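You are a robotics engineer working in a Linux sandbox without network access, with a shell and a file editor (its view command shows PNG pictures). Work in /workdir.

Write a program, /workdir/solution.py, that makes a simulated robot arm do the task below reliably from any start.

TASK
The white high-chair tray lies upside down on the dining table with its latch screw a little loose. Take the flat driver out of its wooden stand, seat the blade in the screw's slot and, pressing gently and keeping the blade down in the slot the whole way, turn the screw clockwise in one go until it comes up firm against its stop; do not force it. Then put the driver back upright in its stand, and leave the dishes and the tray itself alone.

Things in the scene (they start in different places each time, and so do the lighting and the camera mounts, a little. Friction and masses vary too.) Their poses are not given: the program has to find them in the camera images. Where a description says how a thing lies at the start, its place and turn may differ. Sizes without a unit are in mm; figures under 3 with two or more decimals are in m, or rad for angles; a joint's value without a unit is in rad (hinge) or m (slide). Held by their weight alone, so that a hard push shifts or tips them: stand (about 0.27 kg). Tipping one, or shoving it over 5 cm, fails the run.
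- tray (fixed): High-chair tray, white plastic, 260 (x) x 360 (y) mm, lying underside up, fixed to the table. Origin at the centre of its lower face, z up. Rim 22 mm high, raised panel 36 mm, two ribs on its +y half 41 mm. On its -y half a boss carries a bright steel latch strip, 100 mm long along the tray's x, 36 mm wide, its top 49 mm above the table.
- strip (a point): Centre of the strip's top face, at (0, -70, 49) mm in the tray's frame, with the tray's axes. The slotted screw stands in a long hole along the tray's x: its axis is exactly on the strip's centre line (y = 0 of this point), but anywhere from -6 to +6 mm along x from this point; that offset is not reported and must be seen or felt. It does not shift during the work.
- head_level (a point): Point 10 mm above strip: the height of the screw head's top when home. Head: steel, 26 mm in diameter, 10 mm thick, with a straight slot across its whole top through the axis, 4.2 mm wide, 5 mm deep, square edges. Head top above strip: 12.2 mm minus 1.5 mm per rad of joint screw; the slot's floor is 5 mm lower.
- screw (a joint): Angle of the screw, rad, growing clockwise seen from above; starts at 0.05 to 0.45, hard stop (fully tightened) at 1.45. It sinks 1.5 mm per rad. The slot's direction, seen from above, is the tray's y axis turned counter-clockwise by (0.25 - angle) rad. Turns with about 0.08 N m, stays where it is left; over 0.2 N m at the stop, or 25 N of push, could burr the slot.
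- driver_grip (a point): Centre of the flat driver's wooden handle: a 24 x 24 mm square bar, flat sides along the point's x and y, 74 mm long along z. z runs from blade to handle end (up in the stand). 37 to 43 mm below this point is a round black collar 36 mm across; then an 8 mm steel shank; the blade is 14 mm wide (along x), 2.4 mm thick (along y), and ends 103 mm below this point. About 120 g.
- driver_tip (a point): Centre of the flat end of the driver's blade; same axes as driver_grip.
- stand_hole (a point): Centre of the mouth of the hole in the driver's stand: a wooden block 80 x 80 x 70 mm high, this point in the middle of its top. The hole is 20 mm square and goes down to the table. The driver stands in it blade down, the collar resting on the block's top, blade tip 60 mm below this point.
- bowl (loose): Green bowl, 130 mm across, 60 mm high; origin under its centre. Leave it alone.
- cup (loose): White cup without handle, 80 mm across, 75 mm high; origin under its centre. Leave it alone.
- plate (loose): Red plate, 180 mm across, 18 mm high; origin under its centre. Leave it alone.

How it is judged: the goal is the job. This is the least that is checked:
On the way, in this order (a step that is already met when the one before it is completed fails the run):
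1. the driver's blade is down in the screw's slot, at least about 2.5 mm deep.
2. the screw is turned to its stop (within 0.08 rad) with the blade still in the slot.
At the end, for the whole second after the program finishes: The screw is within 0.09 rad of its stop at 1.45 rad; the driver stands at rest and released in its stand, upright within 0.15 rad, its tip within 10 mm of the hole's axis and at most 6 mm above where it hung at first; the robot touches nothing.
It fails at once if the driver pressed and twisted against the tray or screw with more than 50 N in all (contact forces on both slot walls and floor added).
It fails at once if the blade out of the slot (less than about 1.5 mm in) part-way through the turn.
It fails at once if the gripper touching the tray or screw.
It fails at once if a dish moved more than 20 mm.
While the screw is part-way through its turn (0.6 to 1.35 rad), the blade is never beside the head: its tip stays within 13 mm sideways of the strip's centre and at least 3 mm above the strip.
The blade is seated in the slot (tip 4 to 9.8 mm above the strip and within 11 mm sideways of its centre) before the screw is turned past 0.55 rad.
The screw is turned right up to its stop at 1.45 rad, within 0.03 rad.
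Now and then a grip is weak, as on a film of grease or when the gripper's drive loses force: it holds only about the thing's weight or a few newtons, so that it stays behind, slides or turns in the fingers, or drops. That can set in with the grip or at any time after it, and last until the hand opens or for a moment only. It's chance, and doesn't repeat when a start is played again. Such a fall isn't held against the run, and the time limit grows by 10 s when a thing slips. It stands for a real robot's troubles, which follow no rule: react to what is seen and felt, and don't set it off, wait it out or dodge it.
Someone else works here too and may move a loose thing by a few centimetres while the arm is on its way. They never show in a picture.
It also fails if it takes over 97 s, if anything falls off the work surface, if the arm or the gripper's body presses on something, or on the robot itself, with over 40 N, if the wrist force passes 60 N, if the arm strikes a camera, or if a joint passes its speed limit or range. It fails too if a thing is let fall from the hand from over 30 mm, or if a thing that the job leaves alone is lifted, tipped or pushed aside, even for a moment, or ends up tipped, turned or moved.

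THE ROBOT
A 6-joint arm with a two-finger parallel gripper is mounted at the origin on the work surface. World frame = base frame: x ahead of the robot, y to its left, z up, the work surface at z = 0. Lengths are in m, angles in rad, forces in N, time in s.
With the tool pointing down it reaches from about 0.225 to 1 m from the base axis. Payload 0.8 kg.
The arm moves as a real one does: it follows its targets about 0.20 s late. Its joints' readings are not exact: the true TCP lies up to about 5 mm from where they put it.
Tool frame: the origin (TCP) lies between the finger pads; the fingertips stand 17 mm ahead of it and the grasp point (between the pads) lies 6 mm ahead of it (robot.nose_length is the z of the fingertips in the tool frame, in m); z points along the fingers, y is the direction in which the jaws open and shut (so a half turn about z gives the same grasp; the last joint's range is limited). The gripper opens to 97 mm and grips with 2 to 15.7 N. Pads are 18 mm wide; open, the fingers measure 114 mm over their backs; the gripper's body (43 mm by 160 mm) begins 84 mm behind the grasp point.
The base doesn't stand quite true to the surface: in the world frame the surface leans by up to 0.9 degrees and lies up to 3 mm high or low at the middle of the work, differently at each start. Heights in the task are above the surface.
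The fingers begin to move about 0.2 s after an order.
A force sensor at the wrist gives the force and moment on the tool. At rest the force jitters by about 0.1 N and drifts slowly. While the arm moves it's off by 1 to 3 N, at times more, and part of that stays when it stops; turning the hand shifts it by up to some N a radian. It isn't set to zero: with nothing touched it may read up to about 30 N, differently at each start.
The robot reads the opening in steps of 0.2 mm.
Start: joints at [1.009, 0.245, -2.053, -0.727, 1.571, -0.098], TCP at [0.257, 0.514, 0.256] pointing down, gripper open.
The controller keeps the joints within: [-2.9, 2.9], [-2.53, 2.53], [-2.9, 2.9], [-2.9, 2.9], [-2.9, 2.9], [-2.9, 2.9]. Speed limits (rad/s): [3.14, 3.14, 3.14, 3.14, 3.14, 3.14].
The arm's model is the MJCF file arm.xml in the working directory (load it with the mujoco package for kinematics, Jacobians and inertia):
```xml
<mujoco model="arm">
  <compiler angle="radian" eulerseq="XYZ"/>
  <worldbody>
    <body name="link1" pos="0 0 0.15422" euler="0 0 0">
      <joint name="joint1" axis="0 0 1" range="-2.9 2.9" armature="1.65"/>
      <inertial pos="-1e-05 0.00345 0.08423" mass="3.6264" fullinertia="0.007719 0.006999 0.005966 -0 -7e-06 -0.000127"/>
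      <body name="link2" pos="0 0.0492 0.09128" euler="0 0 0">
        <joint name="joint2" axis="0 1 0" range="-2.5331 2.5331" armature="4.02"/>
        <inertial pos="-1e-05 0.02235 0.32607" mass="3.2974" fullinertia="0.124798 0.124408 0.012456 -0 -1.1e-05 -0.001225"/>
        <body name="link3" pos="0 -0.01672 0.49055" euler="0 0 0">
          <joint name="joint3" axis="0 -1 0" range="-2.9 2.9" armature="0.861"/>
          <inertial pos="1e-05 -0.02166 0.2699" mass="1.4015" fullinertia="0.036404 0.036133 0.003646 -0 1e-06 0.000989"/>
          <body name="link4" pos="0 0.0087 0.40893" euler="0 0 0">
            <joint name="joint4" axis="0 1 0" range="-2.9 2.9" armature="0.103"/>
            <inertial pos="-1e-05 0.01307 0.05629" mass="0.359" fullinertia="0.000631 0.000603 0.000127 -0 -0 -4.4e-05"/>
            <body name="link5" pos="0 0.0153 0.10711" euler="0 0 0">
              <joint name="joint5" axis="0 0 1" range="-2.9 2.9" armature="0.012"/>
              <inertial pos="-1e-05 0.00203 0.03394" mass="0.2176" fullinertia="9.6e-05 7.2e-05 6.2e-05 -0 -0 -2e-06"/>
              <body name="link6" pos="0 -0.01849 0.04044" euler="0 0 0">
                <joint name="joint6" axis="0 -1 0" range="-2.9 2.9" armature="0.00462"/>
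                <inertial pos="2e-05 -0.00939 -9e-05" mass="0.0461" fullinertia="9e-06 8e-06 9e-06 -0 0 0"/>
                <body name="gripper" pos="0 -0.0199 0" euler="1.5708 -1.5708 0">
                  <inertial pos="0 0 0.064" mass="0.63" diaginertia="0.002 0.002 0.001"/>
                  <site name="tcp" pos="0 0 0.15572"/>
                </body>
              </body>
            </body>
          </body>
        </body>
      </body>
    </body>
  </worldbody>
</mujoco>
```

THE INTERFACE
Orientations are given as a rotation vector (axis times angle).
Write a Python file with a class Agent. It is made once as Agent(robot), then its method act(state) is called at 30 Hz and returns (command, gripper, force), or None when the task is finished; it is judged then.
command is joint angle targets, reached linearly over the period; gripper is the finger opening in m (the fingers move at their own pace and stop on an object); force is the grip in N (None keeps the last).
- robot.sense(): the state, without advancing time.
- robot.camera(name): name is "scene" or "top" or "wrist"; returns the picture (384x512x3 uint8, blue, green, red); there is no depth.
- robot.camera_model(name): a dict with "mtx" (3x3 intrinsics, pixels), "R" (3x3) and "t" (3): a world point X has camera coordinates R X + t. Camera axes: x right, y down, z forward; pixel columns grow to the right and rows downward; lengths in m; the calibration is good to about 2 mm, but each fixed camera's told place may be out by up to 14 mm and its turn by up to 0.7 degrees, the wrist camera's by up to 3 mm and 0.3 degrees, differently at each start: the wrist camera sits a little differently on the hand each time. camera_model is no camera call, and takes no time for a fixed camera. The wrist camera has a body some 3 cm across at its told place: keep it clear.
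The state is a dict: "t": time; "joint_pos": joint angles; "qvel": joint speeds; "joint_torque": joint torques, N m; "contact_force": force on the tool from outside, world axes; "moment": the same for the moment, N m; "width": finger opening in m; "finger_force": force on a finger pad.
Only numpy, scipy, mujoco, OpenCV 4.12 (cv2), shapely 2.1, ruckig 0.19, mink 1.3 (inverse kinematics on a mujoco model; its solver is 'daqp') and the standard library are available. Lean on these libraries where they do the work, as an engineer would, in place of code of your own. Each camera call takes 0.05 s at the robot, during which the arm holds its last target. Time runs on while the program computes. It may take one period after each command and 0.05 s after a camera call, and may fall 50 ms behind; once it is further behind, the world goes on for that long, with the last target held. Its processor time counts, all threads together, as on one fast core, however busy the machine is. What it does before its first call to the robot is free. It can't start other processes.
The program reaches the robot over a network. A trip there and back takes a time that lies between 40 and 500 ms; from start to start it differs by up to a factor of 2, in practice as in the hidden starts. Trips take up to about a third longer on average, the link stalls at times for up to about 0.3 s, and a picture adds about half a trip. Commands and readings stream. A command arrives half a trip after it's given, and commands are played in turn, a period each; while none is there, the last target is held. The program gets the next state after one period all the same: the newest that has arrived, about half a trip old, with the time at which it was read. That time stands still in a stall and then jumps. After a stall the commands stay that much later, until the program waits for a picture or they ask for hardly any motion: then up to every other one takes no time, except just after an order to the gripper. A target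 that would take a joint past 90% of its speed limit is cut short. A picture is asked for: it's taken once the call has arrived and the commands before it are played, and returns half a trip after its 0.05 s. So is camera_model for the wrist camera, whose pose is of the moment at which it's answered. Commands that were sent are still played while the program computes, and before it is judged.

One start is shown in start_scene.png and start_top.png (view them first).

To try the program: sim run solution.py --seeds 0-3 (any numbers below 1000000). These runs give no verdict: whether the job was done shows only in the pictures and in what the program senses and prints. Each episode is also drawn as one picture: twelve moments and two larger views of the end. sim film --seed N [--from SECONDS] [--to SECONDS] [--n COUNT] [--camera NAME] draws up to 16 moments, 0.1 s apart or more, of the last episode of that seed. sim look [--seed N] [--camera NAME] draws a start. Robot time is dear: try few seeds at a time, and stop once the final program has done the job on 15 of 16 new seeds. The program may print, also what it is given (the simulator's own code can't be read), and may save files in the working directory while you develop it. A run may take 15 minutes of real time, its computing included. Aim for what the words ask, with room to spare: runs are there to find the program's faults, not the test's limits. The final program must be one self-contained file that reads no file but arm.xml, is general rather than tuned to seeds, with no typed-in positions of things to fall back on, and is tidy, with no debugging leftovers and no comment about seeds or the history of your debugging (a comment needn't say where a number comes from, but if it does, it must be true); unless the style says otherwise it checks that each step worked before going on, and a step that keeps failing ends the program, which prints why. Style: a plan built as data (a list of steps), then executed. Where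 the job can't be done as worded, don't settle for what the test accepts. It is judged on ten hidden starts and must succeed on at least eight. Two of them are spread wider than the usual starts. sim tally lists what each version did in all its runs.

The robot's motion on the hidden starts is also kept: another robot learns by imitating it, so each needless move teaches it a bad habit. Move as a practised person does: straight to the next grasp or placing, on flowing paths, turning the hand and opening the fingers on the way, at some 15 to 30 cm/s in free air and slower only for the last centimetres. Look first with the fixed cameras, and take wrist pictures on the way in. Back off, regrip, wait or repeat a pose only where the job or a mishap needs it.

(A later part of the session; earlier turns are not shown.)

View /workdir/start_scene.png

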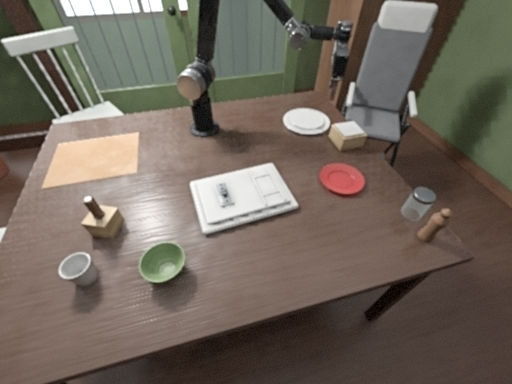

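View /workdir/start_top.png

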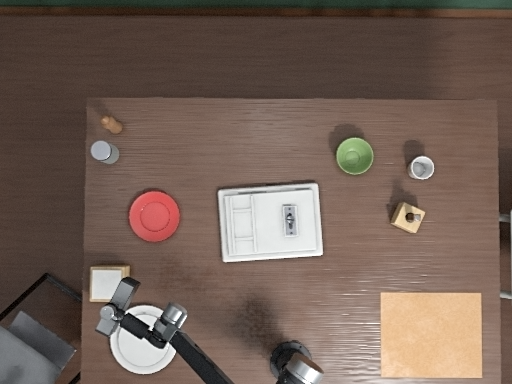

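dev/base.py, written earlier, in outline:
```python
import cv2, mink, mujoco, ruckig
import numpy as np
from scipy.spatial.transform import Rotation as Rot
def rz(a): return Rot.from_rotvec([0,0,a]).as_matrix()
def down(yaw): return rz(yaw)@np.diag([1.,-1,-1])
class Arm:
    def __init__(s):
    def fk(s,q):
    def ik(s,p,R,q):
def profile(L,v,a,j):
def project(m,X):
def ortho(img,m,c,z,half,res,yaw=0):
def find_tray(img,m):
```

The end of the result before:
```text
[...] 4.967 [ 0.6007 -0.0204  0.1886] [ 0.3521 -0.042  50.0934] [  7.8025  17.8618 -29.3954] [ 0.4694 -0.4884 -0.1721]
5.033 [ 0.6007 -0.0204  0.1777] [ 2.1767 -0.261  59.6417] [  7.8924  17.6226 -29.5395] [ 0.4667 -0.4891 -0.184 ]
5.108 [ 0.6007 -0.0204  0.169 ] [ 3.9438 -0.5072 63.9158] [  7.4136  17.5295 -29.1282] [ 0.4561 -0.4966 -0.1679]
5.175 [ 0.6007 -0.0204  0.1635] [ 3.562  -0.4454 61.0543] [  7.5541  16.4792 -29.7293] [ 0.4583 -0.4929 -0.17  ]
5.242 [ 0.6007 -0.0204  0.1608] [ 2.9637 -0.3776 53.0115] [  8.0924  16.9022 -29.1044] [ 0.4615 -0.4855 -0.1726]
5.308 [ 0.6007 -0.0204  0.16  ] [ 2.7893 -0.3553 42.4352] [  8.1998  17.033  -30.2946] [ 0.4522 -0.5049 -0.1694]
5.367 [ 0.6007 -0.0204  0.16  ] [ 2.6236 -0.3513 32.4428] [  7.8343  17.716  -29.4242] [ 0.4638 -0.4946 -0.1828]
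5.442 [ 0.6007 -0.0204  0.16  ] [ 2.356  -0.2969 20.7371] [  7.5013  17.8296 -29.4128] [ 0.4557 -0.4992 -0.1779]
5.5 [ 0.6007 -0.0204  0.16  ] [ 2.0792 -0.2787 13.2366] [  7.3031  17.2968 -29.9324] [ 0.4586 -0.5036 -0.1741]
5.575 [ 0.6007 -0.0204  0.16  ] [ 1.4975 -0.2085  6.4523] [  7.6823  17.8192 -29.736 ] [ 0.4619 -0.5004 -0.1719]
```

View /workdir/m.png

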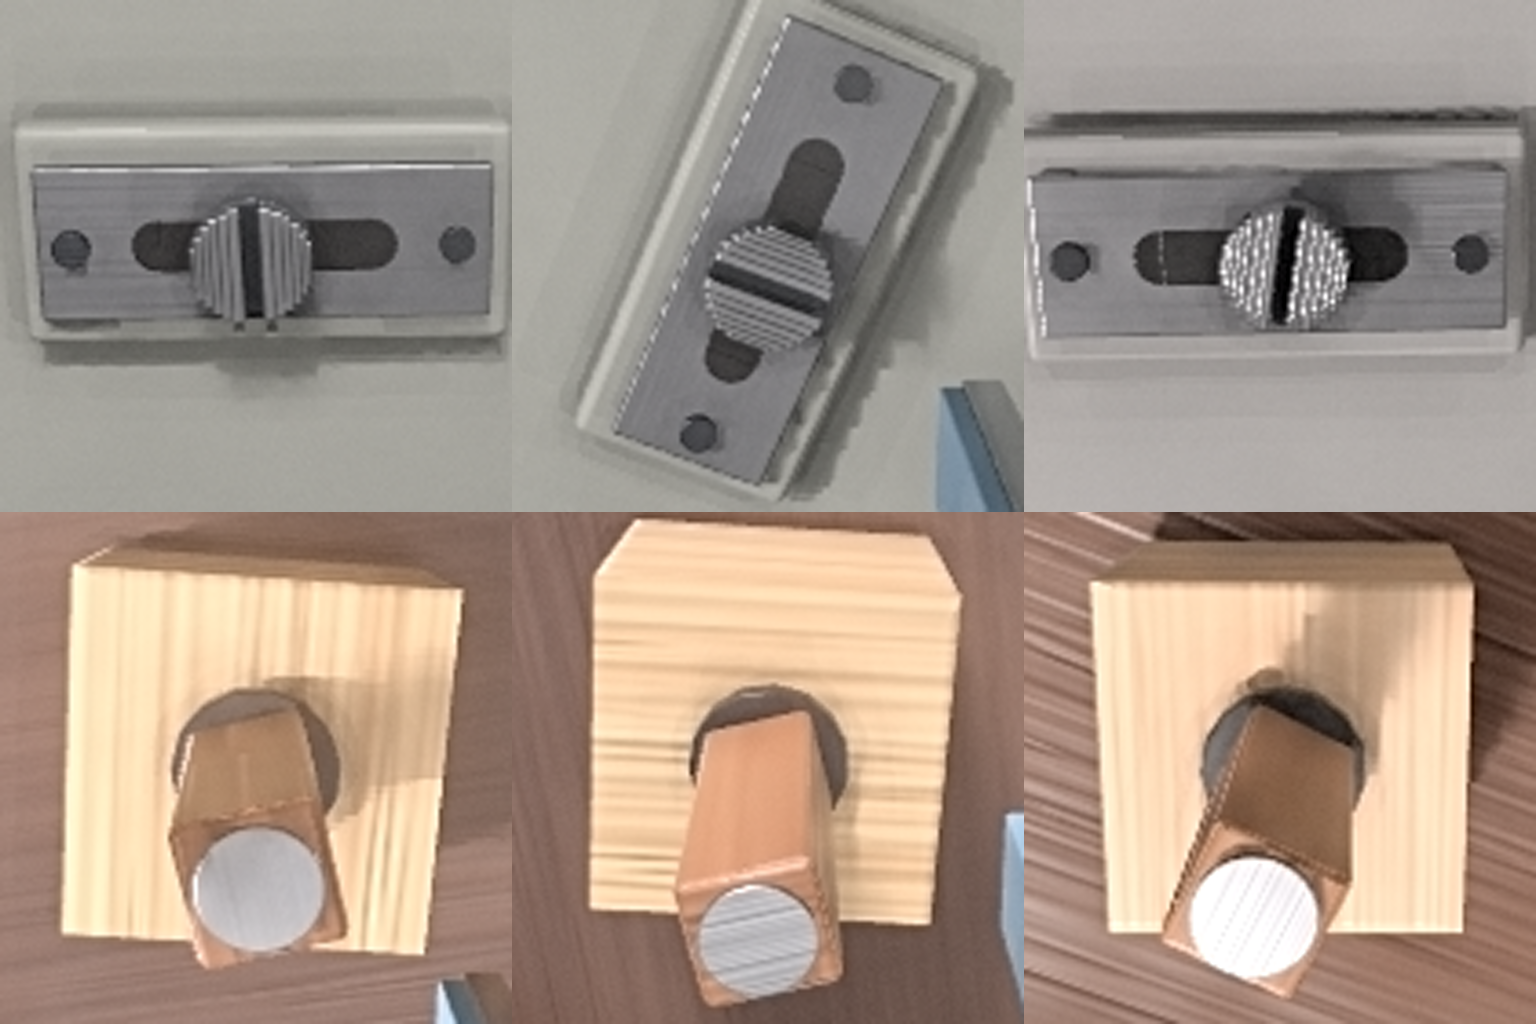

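```bash
cd /workdir; cat > dev/a3.py <<'E'
import sys;sys.path.insert(0,'dev')
from base import *;import pickle,glob
out=[];o2=[]
for f in sorted(glob.glob('data/ex1*')):
    D=pickle.load(open(f,'rb'));im=D['pics'][2]['img']
    def cr(im,p,r=48): return cv2.resize(im[p[1]-r-12:p[1]+r+12,p[0]-r:p[0]+r],None,fx=5,fy=5,interpolation=cv2.INTER_CUBIC)
    out.append(np.hstack([cr(im,(72,295)),cr(im,(330,295)),cr(D['pics'][6]['img'],(330,295))]))
cv2.imwrite('m.png',np.vstack(out))
A=Arm();np.set_printoptions(precision=3,suppress=True,linewidth=170)
for st,q in D['log'][165:215:2]: print(round(st['t'],2),st['joint_pos'][5].round(3),st['joint_torque'],st['moment'],st['contact_force'])
E
python dev/a3.py
```

View /workdir/m.png

```text
7.1 -1.243 [-4.8   -6.436  3.005 -2.33  -0.002  0.265] [ 0.424 -0.513 -0.176] [  9.075  18.014 -29.002]
7.16 -1.182 [-4.796 -6.413  3.013 -2.355 -0.017  0.305] [ 0.408 -0.496 -0.172] [  9.621  18.415 -28.416]
7.23 -1.092 [-4.776 -6.431  3.005 -2.336 -0.03   0.264] [ 0.382 -0.499 -0.176] [  9.875  18.19  -29.632]
7.28 -1.028 [-4.784 -6.469  3.044 -2.351 -0.034  0.257] [ 0.372 -0.501 -0.166] [ 10.471  17.213 -29.648]
7.37 -0.916 [-4.785 -6.454  3.027 -2.342 -0.045  0.286] [ 0.338 -0.513 -0.154] [ 11.204  17.161 -29.354]
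7.43 -0.825 [-4.795 -6.436  3.041 -2.339 -0.043  0.266] [ 0.311 -0.5   -0.161] [ 11.269  17.149 -29.371]
7.5 -0.732 [-4.799 -6.44   2.999 -2.359 -0.022  0.284] [ 0.302 -0.483 -0.162] [ 11.82   16.338 -29.197]
7.56 -0.652 [-4.813 -6.446  3.031 -2.37  -0.028  0.274] [ 0.274 -0.476 -0.155] [ 12.685  16.187 -29.675]
7.62 -0.574 [-4.75  -6.439  3.041 -2.332 -0.019  0.295] [ 0.256 -0.48  -0.149] [ 12.592  15.551 -29.681]
7.7 -0.47 [-4.797 -6.457  3.033 -2.302 -0.03   0.276] [ 0.241 -0.449 -0.137] [ 12.99   15.266 -29.819]
7.76 -0.408 [-4.753 -6.426  3.037 -2.333 -0.027  0.268] [ 0.224 -0.444 -0.128] [ 13.175  15.002 -29.083]
7.81 -0.362 [-4.792 -6.46   3.034 -2.337 -0.015  0.258] [ 0.22  -0.442 -0.123] [ 13.874  14.641 -29.71 ]
7.9 -0.298 [-4.777 -6.447  3.054 -2.358 -0.018  0.246] [ 0.211 -0.429 -0.116] [ 13.659  14.516 -29.175]
7.97 -0.268 [-4.767 -6.452  3.049 -2.341 -0.053  0.264] [ 0.213 -0.421 -0.117] [ 13.676  13.811 -29.394]
8.01 -0.256 [-4.776 -6.434  3.039 -2.334 -0.015  0.274] [ 0.186 -0.411 -0.11 ] [ 13.66   13.539 -29.362]
8.09 -0.24 [-4.782 -6.47   3.047 -2.362 -0.035  0.272] [ 0.2   -0.418 -0.109] [ 13.868  13.936 -29.231]
8.16 -0.235 [-4.772 -6.465  3.015 -2.33  -0.044  0.255] [ 0.19  -0.413 -0.092] [ 13.834  13.602 -29.364]
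8.22 -0.231 [-4.788 -6.434  3.047 -2.369 -0.043  0.219] [ 0.196 -0.413 -0.109] [ 13.96   13.53  -29.202]
8.3 -0.23 [-4.787 -6.462  3.067 -2.323 -0.006  0.234] [ 0.194 -0.421 -0.1  ] [ 14.114  13.618 -29.511]
8.84 -0.228 [-4.79  -6.436  3.021 -2.319 -0.037  0.252] [ 0.192 -0.414 -0.106] [ 13.953  13.54  -29.245]
8.91 -0.228 [-4.789 -6.459  2.998 -2.323 -0.033  0.214] [ 0.197 -0.41  -0.102] [ 13.86   13.442 -29.255]
8.97 -0.228 [-4.749 -6.43   3.005 -2.324  0.003  0.236] [ 0.191 -0.41  -0.102] [ 13.989  13.325 -29.405]
9.03 -0.228 [-4.791 -6.503  3.051 -2.363 -0.06   0.229] [ 0.188 -0.409 -0.105] [ 14.006  13.587 -29.218]
9.11 -0.228 [-4.78  -7.832  3.142 -2.15  -0.044  0.202] [ 0.19  -0.425 -0.096] [ 13.809  13.502 -29.281]
9.18 -0.228 [ -4.755 -13.756   3.752  -1.277  -0.048   0.212] [ 0.188 -0.417 -0.108] [ 13.843  13.516 -29.17 ]
```

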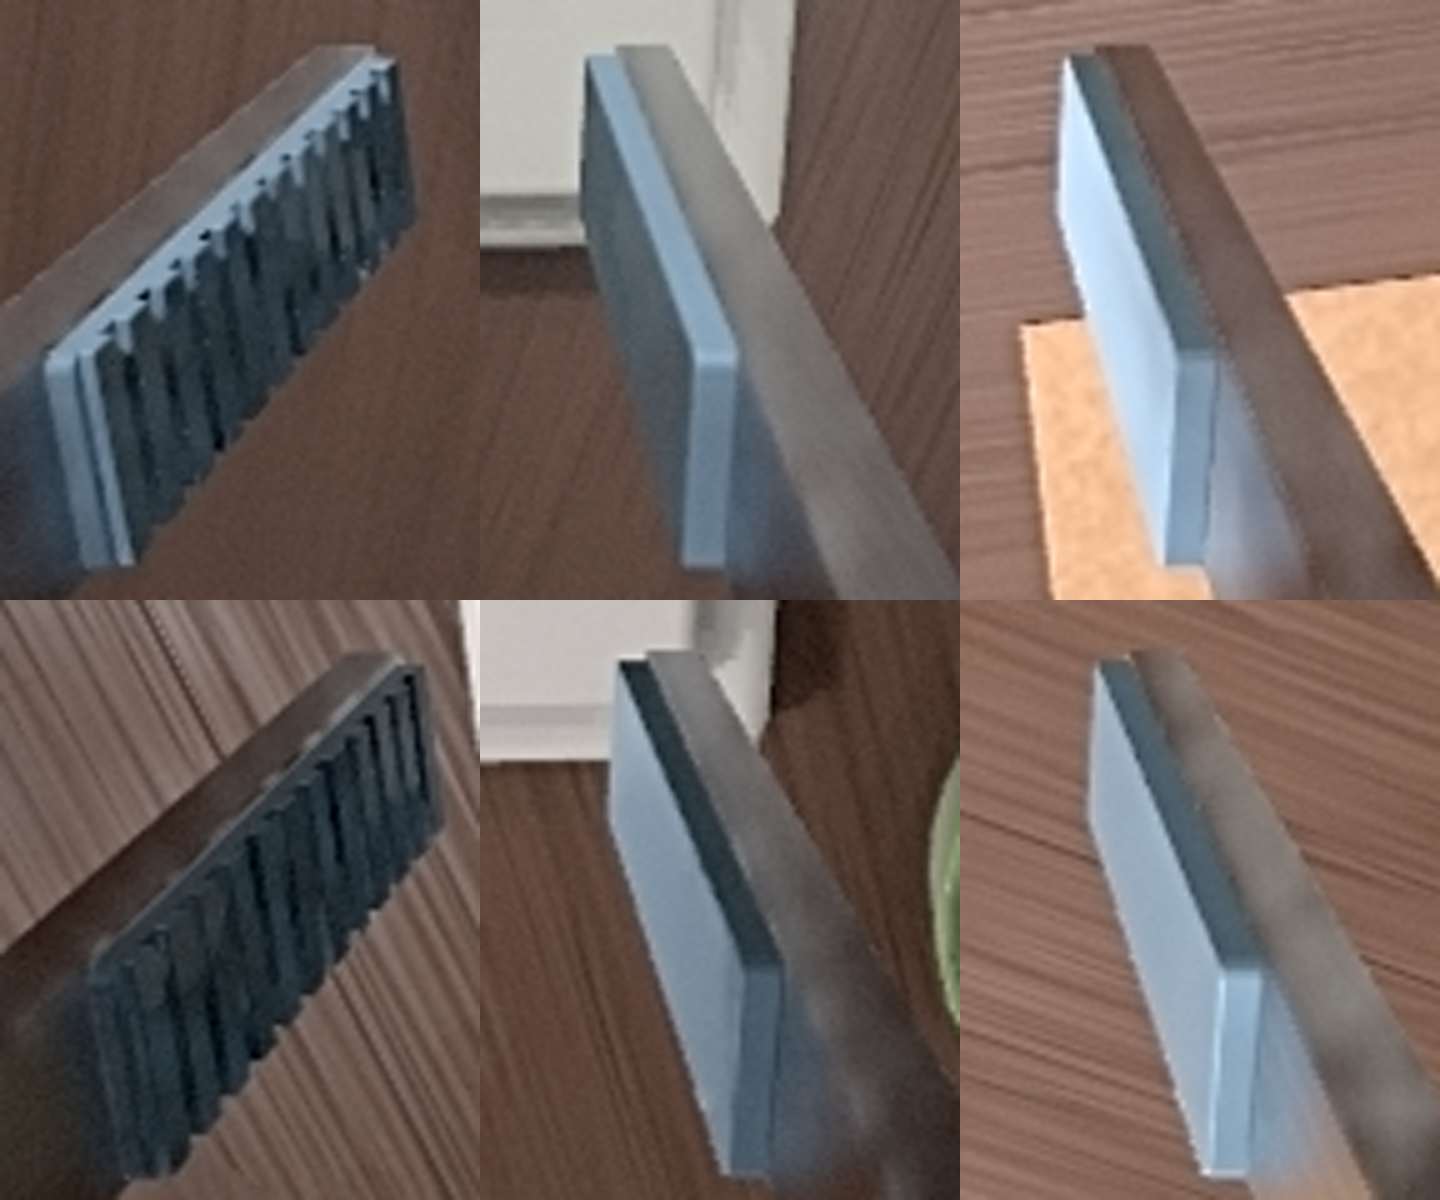

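```bash
cd /workdir; cat > dev/vis.py <<'E'
from base import *
from scipy.optimize import least_squares
class View:
    def __init__(s,img,K,R,c):
        s.img=img;s.K=K;s.R=R;s.c=c   # R: camera axes in world
        s.f=cv2.GaussianBlur(img.astype(np.float32),(0,0),.7)
    def project(s,X):
        u=(np.asarray(X)-s.c)@s.R@s.K.T;return u[...,:2]/u[...,2:]
    def hit(s,uv,z):
        d=s.R@np.linalg.solve(s.K,[uv[0],uv[1],1.]);return s.c+d*(z-s.c[2])/d[2]
    def sample(s,uv):
        uv=uv.astype(np.float32);return cv2.remap(s.f,uv[...,0],uv[...,1],cv2.INTER_LINEAR,borderMode=cv2.BORDER_REPLICATE)
def mkview(p,cam=None):
    m=p['m'];return View(p['img'],m['mtx'],m['R'].T,-m['R'].T@m['t'])
def seg(a,b,n):
    a,b=np.array(a,float),np.array(b,float);t=((np.arange(n)+.5)/n)[:,None]
    return np.hstack([a+t*(b-a),np.tile((b-a)/np.linalg.norm(b-a),(n,1))])
def arc(c,r,n,a0=0,a1=2*np.pi):
    a=a0+(np.arange(n)+.5)/n*(a1-a0);z=0*a
    return np.column_stack([c[0]+r*np.cos(a),c[1]+r*np.sin(a),c[2]+z,-np.sin(a),np.cos(a),z])
def rect(hx,hy,z,nx,ny):
    c=[(hx,-hy,z),(hx,hy,z),(-hx,hy,z),(-hx,-hy,z)]
    return np.vstack([seg(c[i],c[(i+1)%4],(ny,nx)[i%2]) for i in range(4)])
def place(E,p,R):
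    return np.hstack([E[:,:3]@R.T+p,E[:,3:]@R.T])
def normals(v,E):
    uv=v.project(E[:,:3]);d=v.project(E[:,:3]+1e-4*E[:,3:])-uv;d/=np.linalg.norm(d,axis=1,keepdims=True)
    return uv,np.column_stack([-d[:,1],d[:,0]])   # outward for ccw seen from above
def fit(v,model,x0,sig,reach,pol=None):
    x0=np.array(x0,float);x=x0.copy();sig=np.array(sig,float)
    for r in reach:
        uv,n=normals(v,model(x));s=np.arange(-r-1,r+1.01,.5)
        prof=v.sample(uv[:,None]+s[None,:,None]*n[:,None]);g=(prof[:,2:]-prof[:,:-2]);s=s[1:-1]
        G=np.linalg.norm(g,axis=2)/3**.5
        if pol is not None:
            P=np.broadcast_to(pol,(len(uv),))[:,None];G=np.where(P==0,G,np.maximum(g.mean(2)*P,0))
        pk=(G[:,1:-1]>=G[:,:-2])&(G[:,1:-1]>G[:,2:])
        k=np.argmax(pk*G[:,1:-1]*np.exp(-.5*(s[1:-1]/r)**2),axis=1)+1;i=np.arange(len(k))
        a,b,c=G[i,k-1],G[i,k],G[i,k+1]
        ok=pk[i,k-1]&(b>3);off=s[k]+.25*(a-c)/np.minimum(a-2*b+c,-1e-6)*ok
        tgt=uv+off[:,None]*n;w=ok*np.minimum(b/12,1)
        res=lambda y:((v.project(model(x0+y*sig)[:,:3])-tgt)*n).sum(1)
        x=x0+sig*least_squares(lambda y:np.r_[w*res(y),.3*y],(x-x0)/sig,loss='cauchy',f_scale=max(.5,r/4),max_nfev=8).x
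    e=res((x-x0)/sig)
    return x,np.mean(ok&(abs(e)<1)),tgt[ok]
def draw(v,E,tg=None,z=5,pad=8):
    uv=v.project(E[:,:3]);lo=np.maximum(uv.min(0)-pad,0).astype(int);hi=(uv.max(0)+pad).astype(int)
    z=512/max(hi-lo)
    im=cv2.warpAffine(v.img,np.array([[z,0,-z*lo[0]],[0,z,-z*lo[1]]]),(512,512),flags=cv2.INTER_CUBIC)
    for u in uv: cv2.circle(im,tuple(((u-lo)*z).round().astype(int)),2,(0,255,0),-1)
    if tg is not None:
        for u in tg: cv2.circle(im,tuple(((u-lo)*z).round().astype(int)),1,(0,0,255),-1)
    return im
def grid(I,f,n=3):
    I=list(I)
    while len(I)%n:I.append(I[0]*0)
    cv2.imwrite(f,np.vstack([np.hstack(I[i:i+n]) for i in range(0,len(I),n)]))
E
cat > dev/a4.py <<'E'
import sys;sys.path.insert(0,'dev')
from vis import *;import pickle,glob,time
np.set_printoptions(precision=2,suppress=True,linewidth=170)
A=Arm();I=[]
init={'290':[((230,208),.27),((737-512,240),.27),((1283-1024,206),.27)],'46':[((225,186),-.3),((732-512,210),-.3),((1252-1024,210),-.3)]}
for f in sorted(glob.glob('data/ex1*')):
    D=pickle.load(open(f,'rb'));tag=f[9:-4]
    for p,(uv,ya) in zip(D['pics'][2:5],init[tag]):
        v=mkview(p);c=v.hit(uv,.049)
        E=rect(.05,.018,0,30,12);E=E[abs(E[:,0])>.016]
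        m=lambda x:place(E,x[:3],rz(x[3]))
        t=time.time();x,q,tg=fit(v,m,[*c,ya],[.005,.005,.005,.05],[5,3,2,1.5],1)
        print(tag,x*1e3,q,time.time()-t)
        def m2(y): return place(np.vstack([arc((s*y[0],y[4],0),y[1],16) for s in(-1,1)]+[arc((y[2],0,0),y[3],10,-1.57,1.57),arc((-y[2],0,0),y[3],10,1.57,4.71)]),x[:3],rz(x[3]))
        y,q,tg2=fit(v,m2,[.042,.004,.024,.006,0],[.002]*5,[3,2,1.5],1);print('   ',y*1e3,q)
        I.append(draw(v,np.vstack([m(x),m2(y)]),np.vstack([tg,tg2])))
grid(I,'m.png')
E
python dev/a4.py
```

View /workdir/m.png

```text
290 [643.57 192.44  45.31 259.09] 0.859375 0.03647208213806152
    [42.06  4.08 22.94  5.88  0.47] 0.9038461538461539
290 [643.67 192.04  44.71 278.22] 0.8125 0.025386333465576172
    [42.26  4.31 22.08  6.87  0.56] 0.8653846153846154
290 [648.7  198.7   61.54 270.04] 0.828125 0.02439260482788086
    [43.35  4.27 23.7   7.42  1.56] 0.46153846153846156
46 [ 598.32  -23.97   59.7  -291.81] 0.75 0.031374454498291016
    [43.48  4.02 23.07  7.31 -1.47] 0.5192307692307693
46 [ 597.32  -24.66   53.91 -282.2 ] 0.78125 0.0238187313079834
    [43.67  4.25 25.8   4.56 -1.28] 0.5384615384615384
46 [ 592.31  -23.78   52.19 -286.18] 0.828125 0.02678990364074707
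    [41.51  3.94 22.74  5.84 -0.2 ] 0.9230769230769231
```

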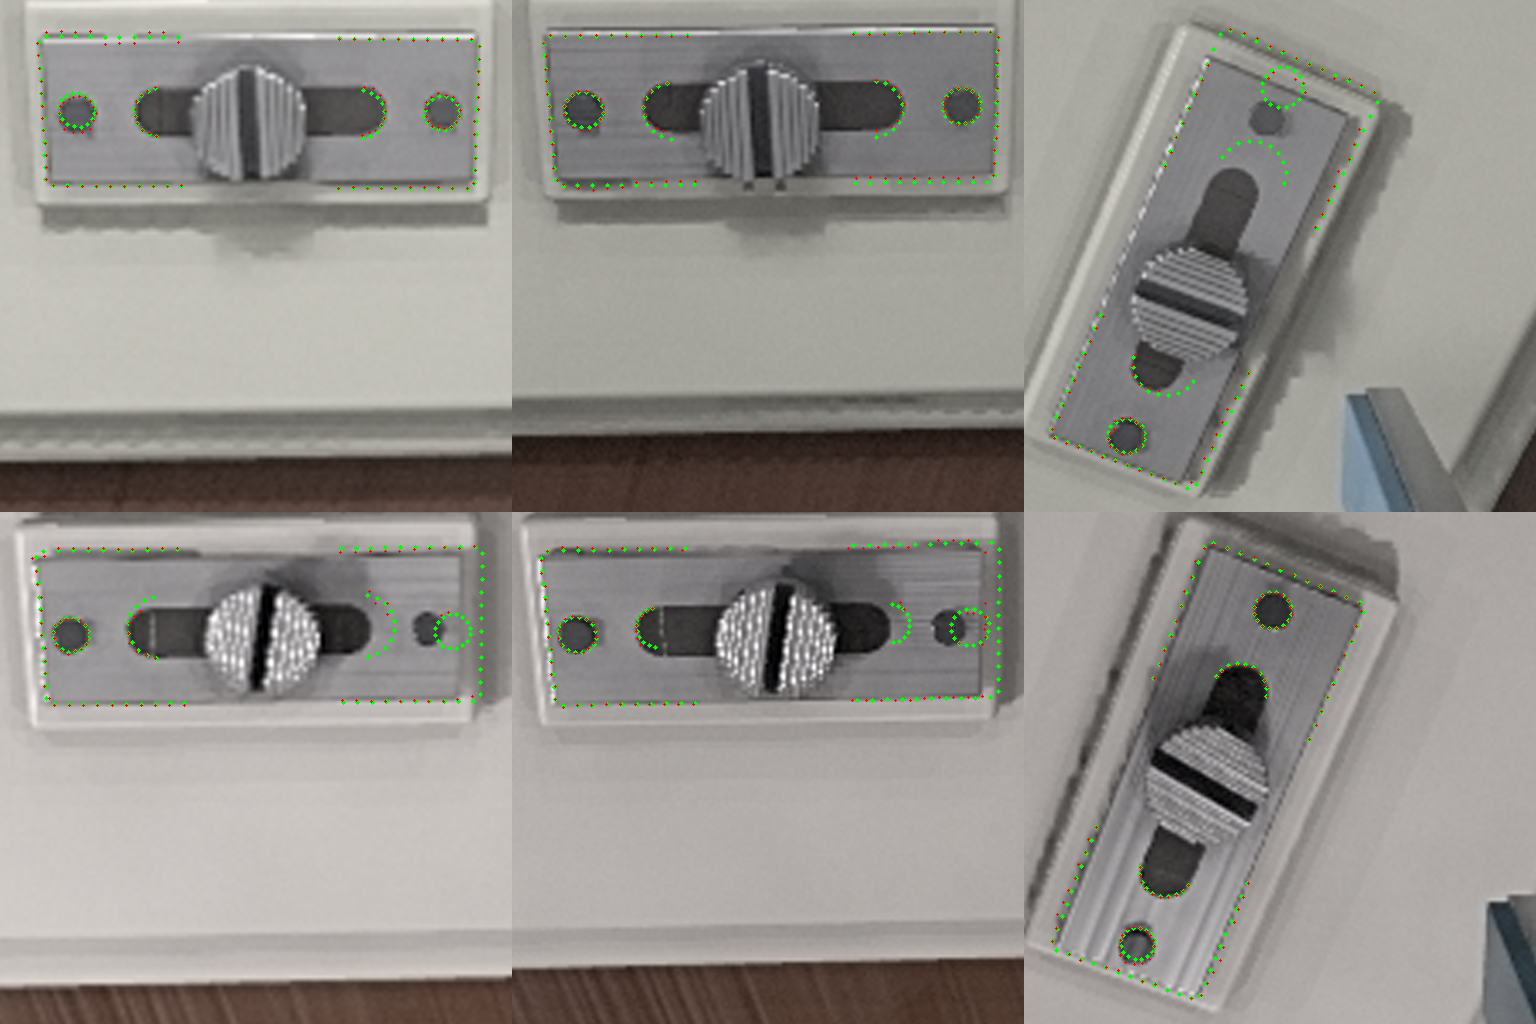

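```bash
cd /workdir; cat >> dev/vis.py <<'E'
def vortho(v,c,half,res,yaw=0,img=None):
    n=int(round(2*half/res))+1;R=rz(yaw);o=np.array(c)-half*(R[:,0]+R[:,1])
    H=v.K@v.R.T@np.column_stack([R[:,0]*res,R[:,1]*res,o-v.c])
    return cv2.warpPerspective(v.f if img is None else img,H,(n,n),flags=cv2.INTER_LINEAR|cv2.WARP_INVERSE_MAP,borderMode=cv2.BORDER_REPLICATE),lambda u:o+R[:,:2]@np.array(u)*res
STRIP=np.vstack([arc((s*.042,0,0),.004,16) for s in(-1,1)]+[arc((.023,0,0),.006,12,-1.57,1.57),arc((-.023,0,0),.006,12,1.57,4.71)])
def strip(v,c,yaw):
    y,x=np.mgrid[-23:24,-55:56];T=np.full(x.shape,200,np.float32);T[(abs(x)<=50)&(abs(y)<=18)]=130
    T[(np.hypot(abs(x)-42,y)<=4)|(np.hypot(np.maximum(abs(x)-23,0),y)<=6)]=60;T[np.hypot(x,y)<14]=130
    o,back=vortho(v,c,.11,.001,yaw);S=cv2.matchTemplate(o.mean(2),T,cv2.TM_CCOEFF_NORMED);_,sc,_,l=cv2.minMaxLoc(S)
    c=back(np.array(l)+[55,23]);m=lambda x:place(STRIP,x[:3],rz(x[3]))
    x,q,tg=fit(v,m,[*c,yaw],[.005,.005,.008,.05],[4,2,1.5],1)
    return x,q,sc,m(x),tg
E
cat > dev/a4.py <<'E'
import sys;sys.path.insert(0,'dev')
from vis import *;import pickle,glob,time
np.set_printoptions(precision=2,suppress=True,linewidth=170)
A=Arm();I=[]
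for f in sorted(glob.glob('data/ex1*')):
    D=pickle.load(open(f,'rb'));tag=f[9:-4]
    tp,ta,_=find_tray(D['pics'][0]['img'],D['pics'][0]['m']);c=tp+rz(ta)[:2,:2]@[0,-.07];X=[];RR=[]
    for p in D['pics'][2:5]:
        v=mkview(p);x,q,sc,E,tg=strip(v,[*c,.049],ta);print(tag,x*1e3,q,sc);X.append(x);RR.append(A.fk(p['q'])[1])
        def slot(y): return place(place(np.vstack([seg((.0021,-.01,0),(.0021,.01,0),16),seg((-.0021,.01,0),(-.0021,-.01,0),16)]),[y[0],0,.0118],rz(y[1])),x[:3],rz(x[3]))
        best=min((v.sample(v.project(place(place(np.vstack([seg((d,-.01,0),(d,.01,0),12) for d in(-.001,0,.001)]),[a,0,.0118],rz(b)),x[:3],rz(x[3]))[None,:,:3])).mean(),a,b) for a in np.arange(-.007,.0071,.001) for b in np.arange(-.3,.31,.1))
        y,q,tg2=fit(v,slot,best[1:],[.002,.1],[2,1.5],1);print('    slot',y*1e3,q)
        H=place(arc((y[0],0,.0118),.013,40),x[:3],rz(x[3]))
        I.append(draw(v,np.vstack([E,slot(y),H]),np.vstack([tg,tg2])))
    e=np.linalg.solve((RR[1]-RR[2])[:2,:2],(X[1]-X[2])[:2]);print('cam err (told-true) tool',e*1e3)
    for p in (D['pics'][2],):
        v=mkview(p);P,R=A.fk(p['q']);v.c=v.c-R[:,:2]@e
        E=np.vstack([seg((a,s*.0485,-.03),(a,s*.0485,.017),12) for a in(-.009,.009) for s in(-1,1)]+[seg((-.009,s*.0485,z),(.009,s*.0485,z),6) for z in(-.03,.017) for s in(-1,1)])
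        J=draw(v,place(E[E[:,1]>0],P,R),pad=20),draw(v,place(E[E[:,1]<0],P,R),pad=20);I+=list(J)+[J[0]*0]
grid(I,'m.png')
E
python dev/a4.py
```

View /workdir/m.png

```text
290 [643.6  192.79  45.2  277.51] 1.0 0.7038301825523376
    slot [-1.95 24.55] 1.0
290 [643.51 193.25  45.56 277.11] 0.8928571428571429 0.6629546284675598
    slot [-1.89 27.01] 1.0
290 [641.22 196.34  46.36 273.8 ] 0.8928571428571429 0.6218797564506531
    slot [-1.81 29.  ] 1.0
cam err (told-true) tool [-2.84 -2.01]
46 [ 593.55  -26.65   48.11 -283.68] 1.0 0.6755162477493286
    slot [   3.6  -173.21] 1.0
46 [ 593.79  -26.45   48.62 -284.62] 0.9285714285714286 0.6488208174705505
    slot [   3.68 -173.35] 0.96875
46 [ 591.02  -23.79   49.4  -288.53] 0.9642857142857143 0.6137802004814148
    slot [   4.04 -164.31] 1.0
cam err (told-true) tool [-3.45  0.42]
```

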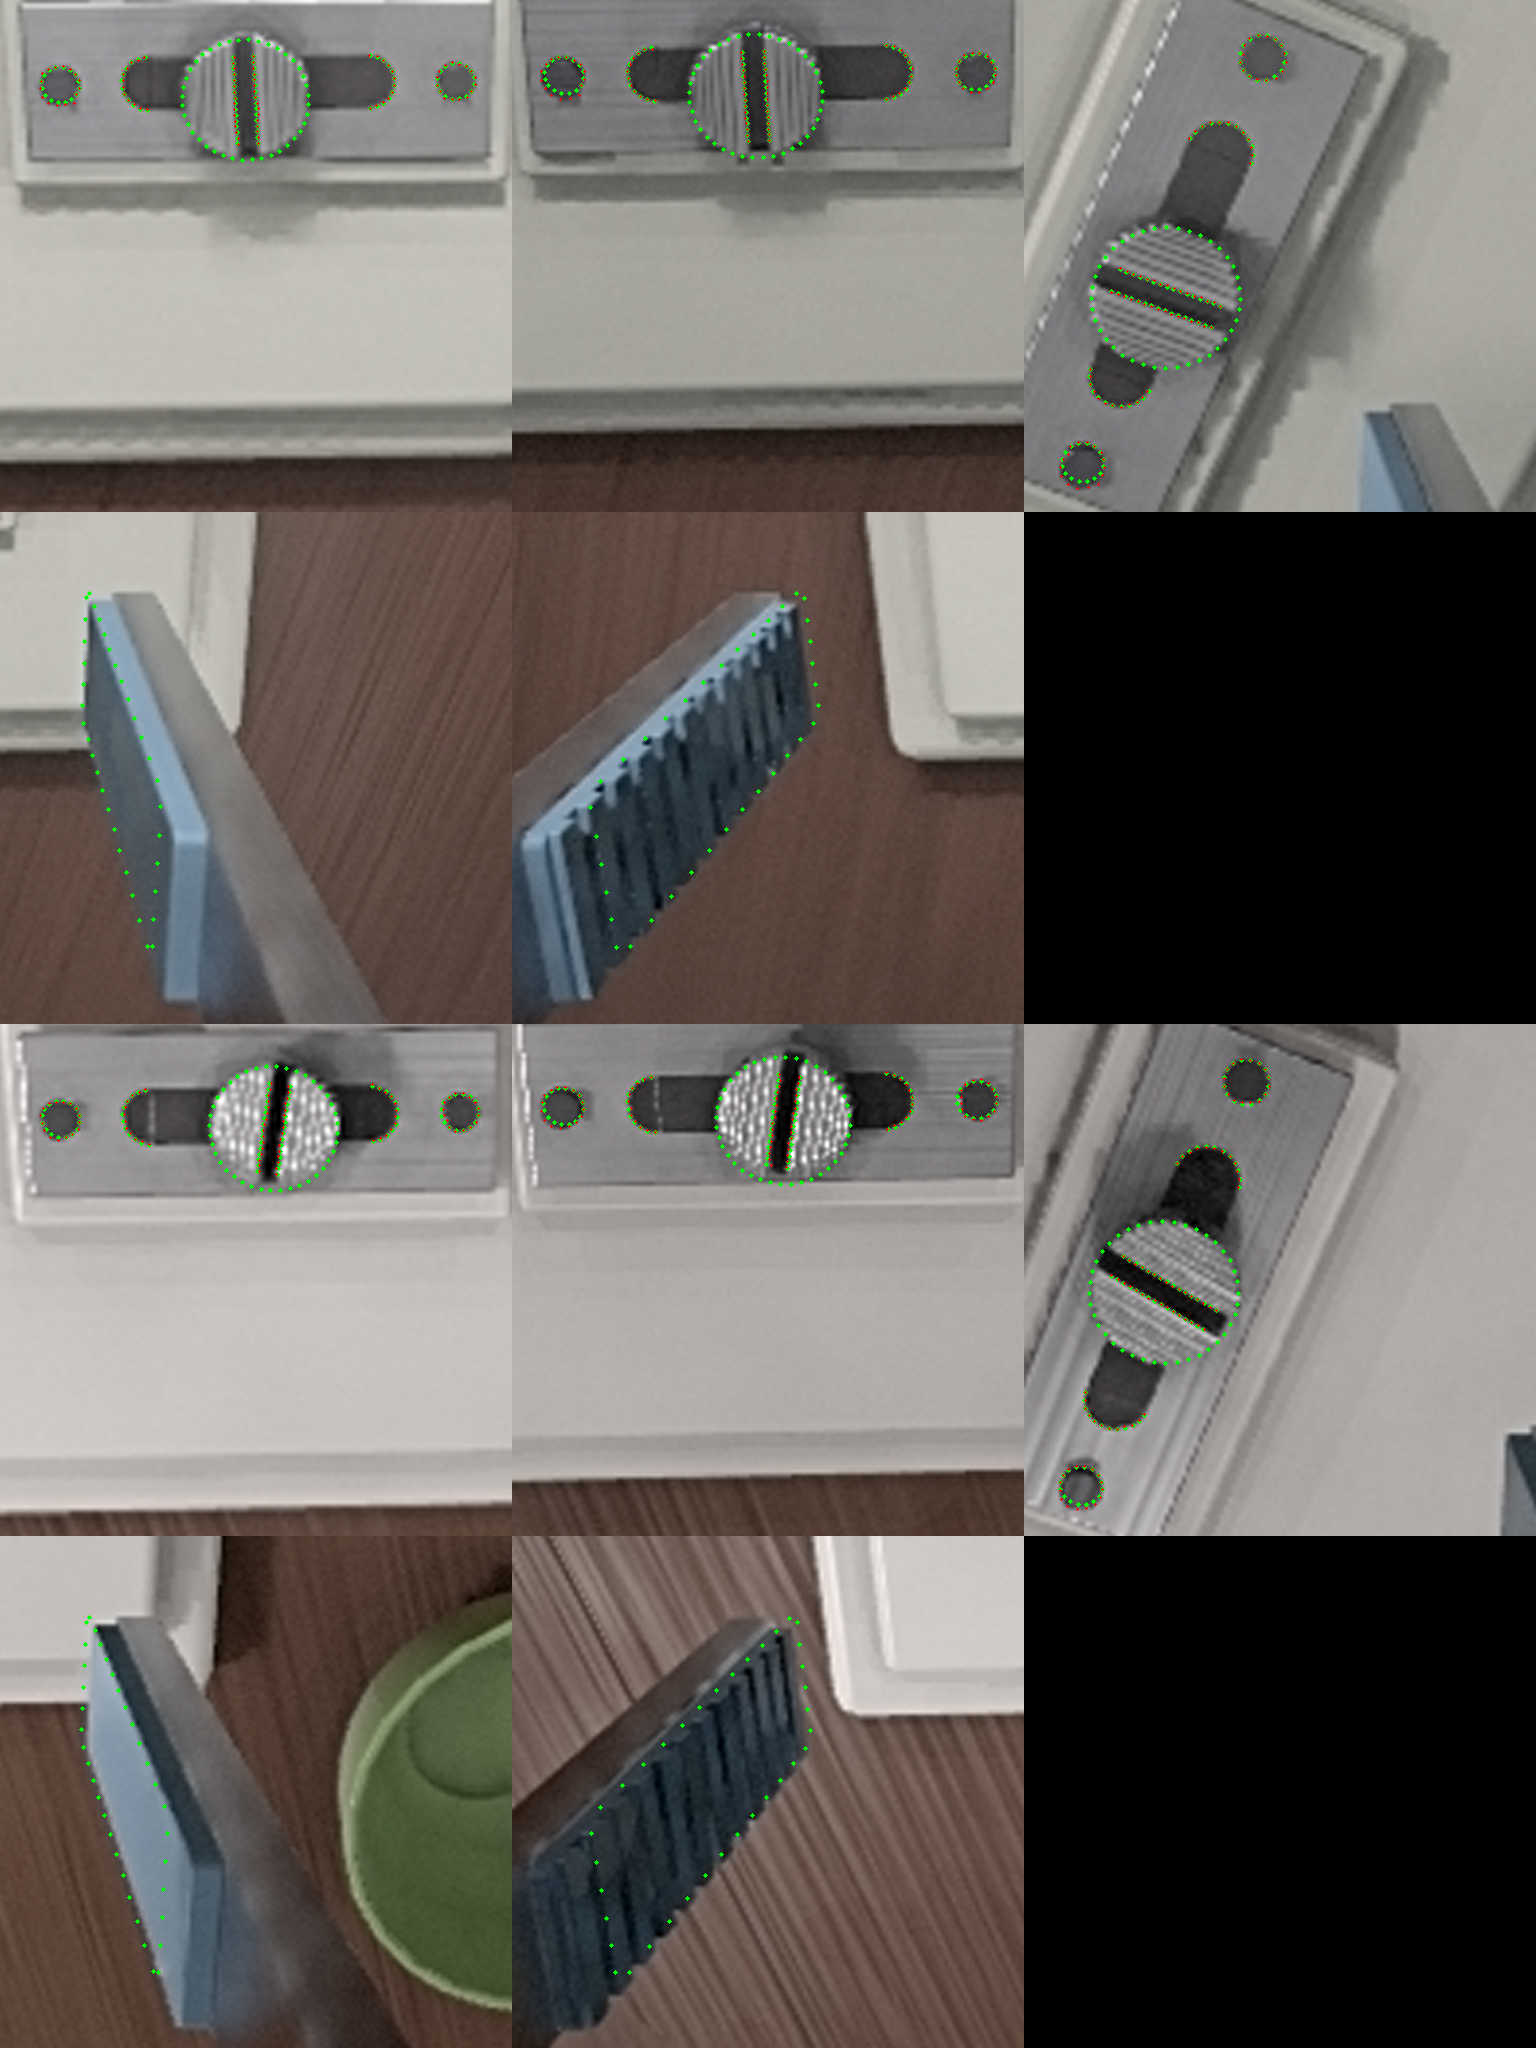

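```bash
cd /workdir; cat >> dev/vis.py <<'E'
import copy
def chan(v,f):
    w=copy.copy(v);w.f=np.repeat(f[...,None],3,2).astype(np.float32);return w
def woodness(f): return np.clip(np.minimum(f[...,2],f[...,1])-f[...,0],0,60)
def score(v,E,cap=25):
    uv,n=normals(v,E);g=v.sample((uv+n)[None])-v.sample((uv-n)[None]);return np.minimum(np.linalg.norm(g[0],axis=1),cap).mean()
def block(v,c,half,res):
    o,back=vortho(v,c,half,res,0,woodness(v.f));n=int(.056/res);y,x=np.mgrid[-n:n+1,-n:n+1]*res;best=(-1e9,)
    for a in np.arange(-45,45,6)*np.pi/180:
        d=np.maximum(abs(x*np.cos(a)+y*np.sin(a)),abs(y*np.cos(a)-x*np.sin(a)))
        A=(d<.04)&(d>.03);C=(d>.04)&(d<.05);B=np.hypot(x,y)<.012
        _,s,_,l=cv2.minMaxLoc(cv2.filter2D(o,-1,(A/A.sum()-.8*C/C.sum()-.2*B/B.sum()).astype(np.float32)))
        if s>best[0]:best=(s,back(l),a)
    return best
def box_edges(hx,hy,z0,z1,eye,n=14):
    # edges with at least one face turned to the eye
    lo=np.array([-hx,-hy,z0]);hi=np.array([hx,hy,z1]);see=[eye<lo,eye>hi];B=[lo,hi];out=[]
    for k in range(3):
        i,j=(k+1)%3,(k+2)%3
        for a in(0,1):
            for b in(0,1):
                if see[a][i] or see[b][j]:
                    p=np.zeros(3);p[i]=B[a][i];p[j]=B[b][j];q=p.copy();p[k]=lo[k];q[k]=hi[k]
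                    out.append(seg(p,q,n+2)[1:-1])
    return np.vstack(out)
def stand(v,c):
    s,c,a=block(v,c,.12,.002)
    E=box_edges(.04,.04,-.07,0,rz(a).T@(v.c-c),16);m=lambda x:place(E,x[:3],rz(x[3]))
    x,q,tg=fit(v,m,[*c,a],[.005,.005,.006,.1],[6,4,2,1.5]);return x,q,s,m(x),tg
def driver(v,x):
    CAP=arc((0,0,.081),.0105,32)
    g=np.arange(-.008,.0081,.001);w=chan(v,v.f[...,2]-v.f[...,0])
    _,dx,dy=max((score(w,place(CAP,x[:3]+[a,b,0],np.eye(3)),40),a,b) for a in g for b in g)
    m=lambda y:arc((y[0],y[1],x[2]+.081),y[2],32)
    y,q,tg=fit(w,m,[x[0]+dx,x[1]+dy,.0105],[.003,.003,.002],[2,1.5],1)
    c=np.array([y[0],y[1],x[2]])
    H=lambda a:box_edges(.012,.012,.006,.080,rz(a).T@(v.c-c),10)
    S=[(score(v,place(H(a),c,rz(a))),a) for a in np.arange(-45,45,3)*np.pi/180];a=max(S)[1]
    E=H(a);m2=lambda z:place(E,[z[0],z[1],x[2]],rz(z[2]))
    z,q2,tg2=fit(v,m2,[*c[:2],a],[.001,.001,.1],[2,1.5])
    return y,q,z,q2,np.vstack([m(y),m2(z),arc(c+[0,0,.006],.018,30)]),np.vstack([tg,tg2])
def pads(img,K,Rc,c,width):
    v=View(img,K,Rc,c);w=chan(v,np.clip(v.f[...,0]-v.f[...,2],-15,25));h=width/2
    E=np.vstack([seg((-.009,h,.015),(-.009,h,-.032),24),seg((.008,h,.017),(-.008,h,.017),12),seg((-.009,-h,-.032),(-.009,-h,.015),24),seg((-.008,-h,.017),(.008,-h,.017),12)])
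    g=np.arange(-.005,.0051,.001)
    _,a,b=max((score(w,place(E,[a,b,0],np.eye(3)),40),a,b) for a in g for b in g)
    m=lambda x:place(E,x,np.eye(3))
    x,q,tg=fit(w,m,[a,b,0],[.003]*3,[5,3,2,1.5]);return x,q,m(x),tg,v
E
cat > dev/a5.py <<'E'
import sys;sys.path.insert(0,'dev')
from vis import *;import pickle,glob,time
np.set_printoptions(precision=2,suppress=True,linewidth=170)
A=Arm();I=[]
for f in sorted(glob.glob('data/ex1*')):
    D=pickle.load(open(f,'rb'));tag=f[9:-4]
    sp,sa,_=find_stand(D['pics'][0]['img'],D['pics'][0]['m'])
    for p in D['pics'][2:]:
        if p['name']=='stand0':continue
        v=mkview(p);P,R=A.fk(p['st']['joint_pos'])
        x,q,E,tg,w=pads(p['img'],v.K,R.T@v.R,R.T@(v.c-P),p['st']['width']);print('pads',x*1e3,q)
        if p['name']!='stand':continue
        t=time.time();x,q,sc,E,tg=stand(v,[*sp,.07]);print(tag,x*1e3,q,sc,time.time()-t)
        y,q,z,q2,E2,tg2=driver(v,x);print('   ',y*1e3,q,z*1e3,q2,time.time()-t)
        I.append(draw(v,np.vstack([E,E2]),np.vstack([tg,tg2])))
grid(I,'m.png')
E
python dev/a5.py
```

View /workdir/m.png

```text
pads [-2.86 -1.79 -3.17] 1.0
pads [-2.7  -1.85 -3.35] 0.9722222222222222
pads [-2.81 -1.97 -2.73] 0.9861111111111112
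pads [-2.65 -2.07 -2.82] 0.7916666666666666
290 [ 436.62 -284.78   71.67 -197.7 ] 0.7946428571428571 19.521347045898438 0.04152560234069824
    [ 438.58 -285.42    9.79] 1.0 [ 439.26 -285.15   88.98] 0.6666666666666666 0.08848333358764648
pads [-2.72 -2.12 -2.7 ] 0.9444444444444444
290 [ 436.7  -285.07   71.49 -197.04] 0.7678571428571429 15.932860374450684 0.04097890853881836
    [ 438.71 -285.69    9.9 ] 1.0 [ 438.8  -285.43   86.56] 0.6888888888888889 0.08751344680786133
pads [-2.28 -2.09 -2.82] 0.9861111111111112
290 [ 437.23 -289.91   71.62 -189.92] 0.9553571428571429 17.593786239624023 0.042500972747802734
    [ 439.17 -290.04    9.85] 1.0 [ 439.15 -290.28    4.5 ] 0.5222222222222223 0.09129595756530762
pads [-3.23  1.1  -3.47] 1.0
pads [-3.18  0.99 -3.17] 0.9861111111111112
pads [-3.28  1.2  -4.14] 0.7916666666666666
pads [-3.01  1.07 -4.23] 1.0
46 [ 478.93 -374.63   67.52  386.39] 0.8839285714285714 12.477081298828125 0.03853249549865723
    [ 479.65 -376.26   10.06] 1.0 [ 479.25 -375.58  -18.17] 0.7857142857142857 0.08526086807250977
pads [-2.97  1.14 -4.25] 1.0
46 [ 479.29 -375.02   67.94  386.92] 0.8482142857142857 12.934247016906738 0.04404401779174805
    [ 479.86 -376.71    9.97] 1.0 [ 479.87 -375.89    3.95] 0.6857142857142857 0.09397482872009277
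pads [-2.75  1.09 -4.66] 0.9166666666666666
46 [ 484.02 -375.69   68.46  381.37] 0.8571428571428571 12.457655906677246 0.044137001037597656
    [ 485.01 -376.85   10.08] 1.0 [ 485.01 -376.42  -10.28] 0.6571428571428571 0.09264993667602539
```

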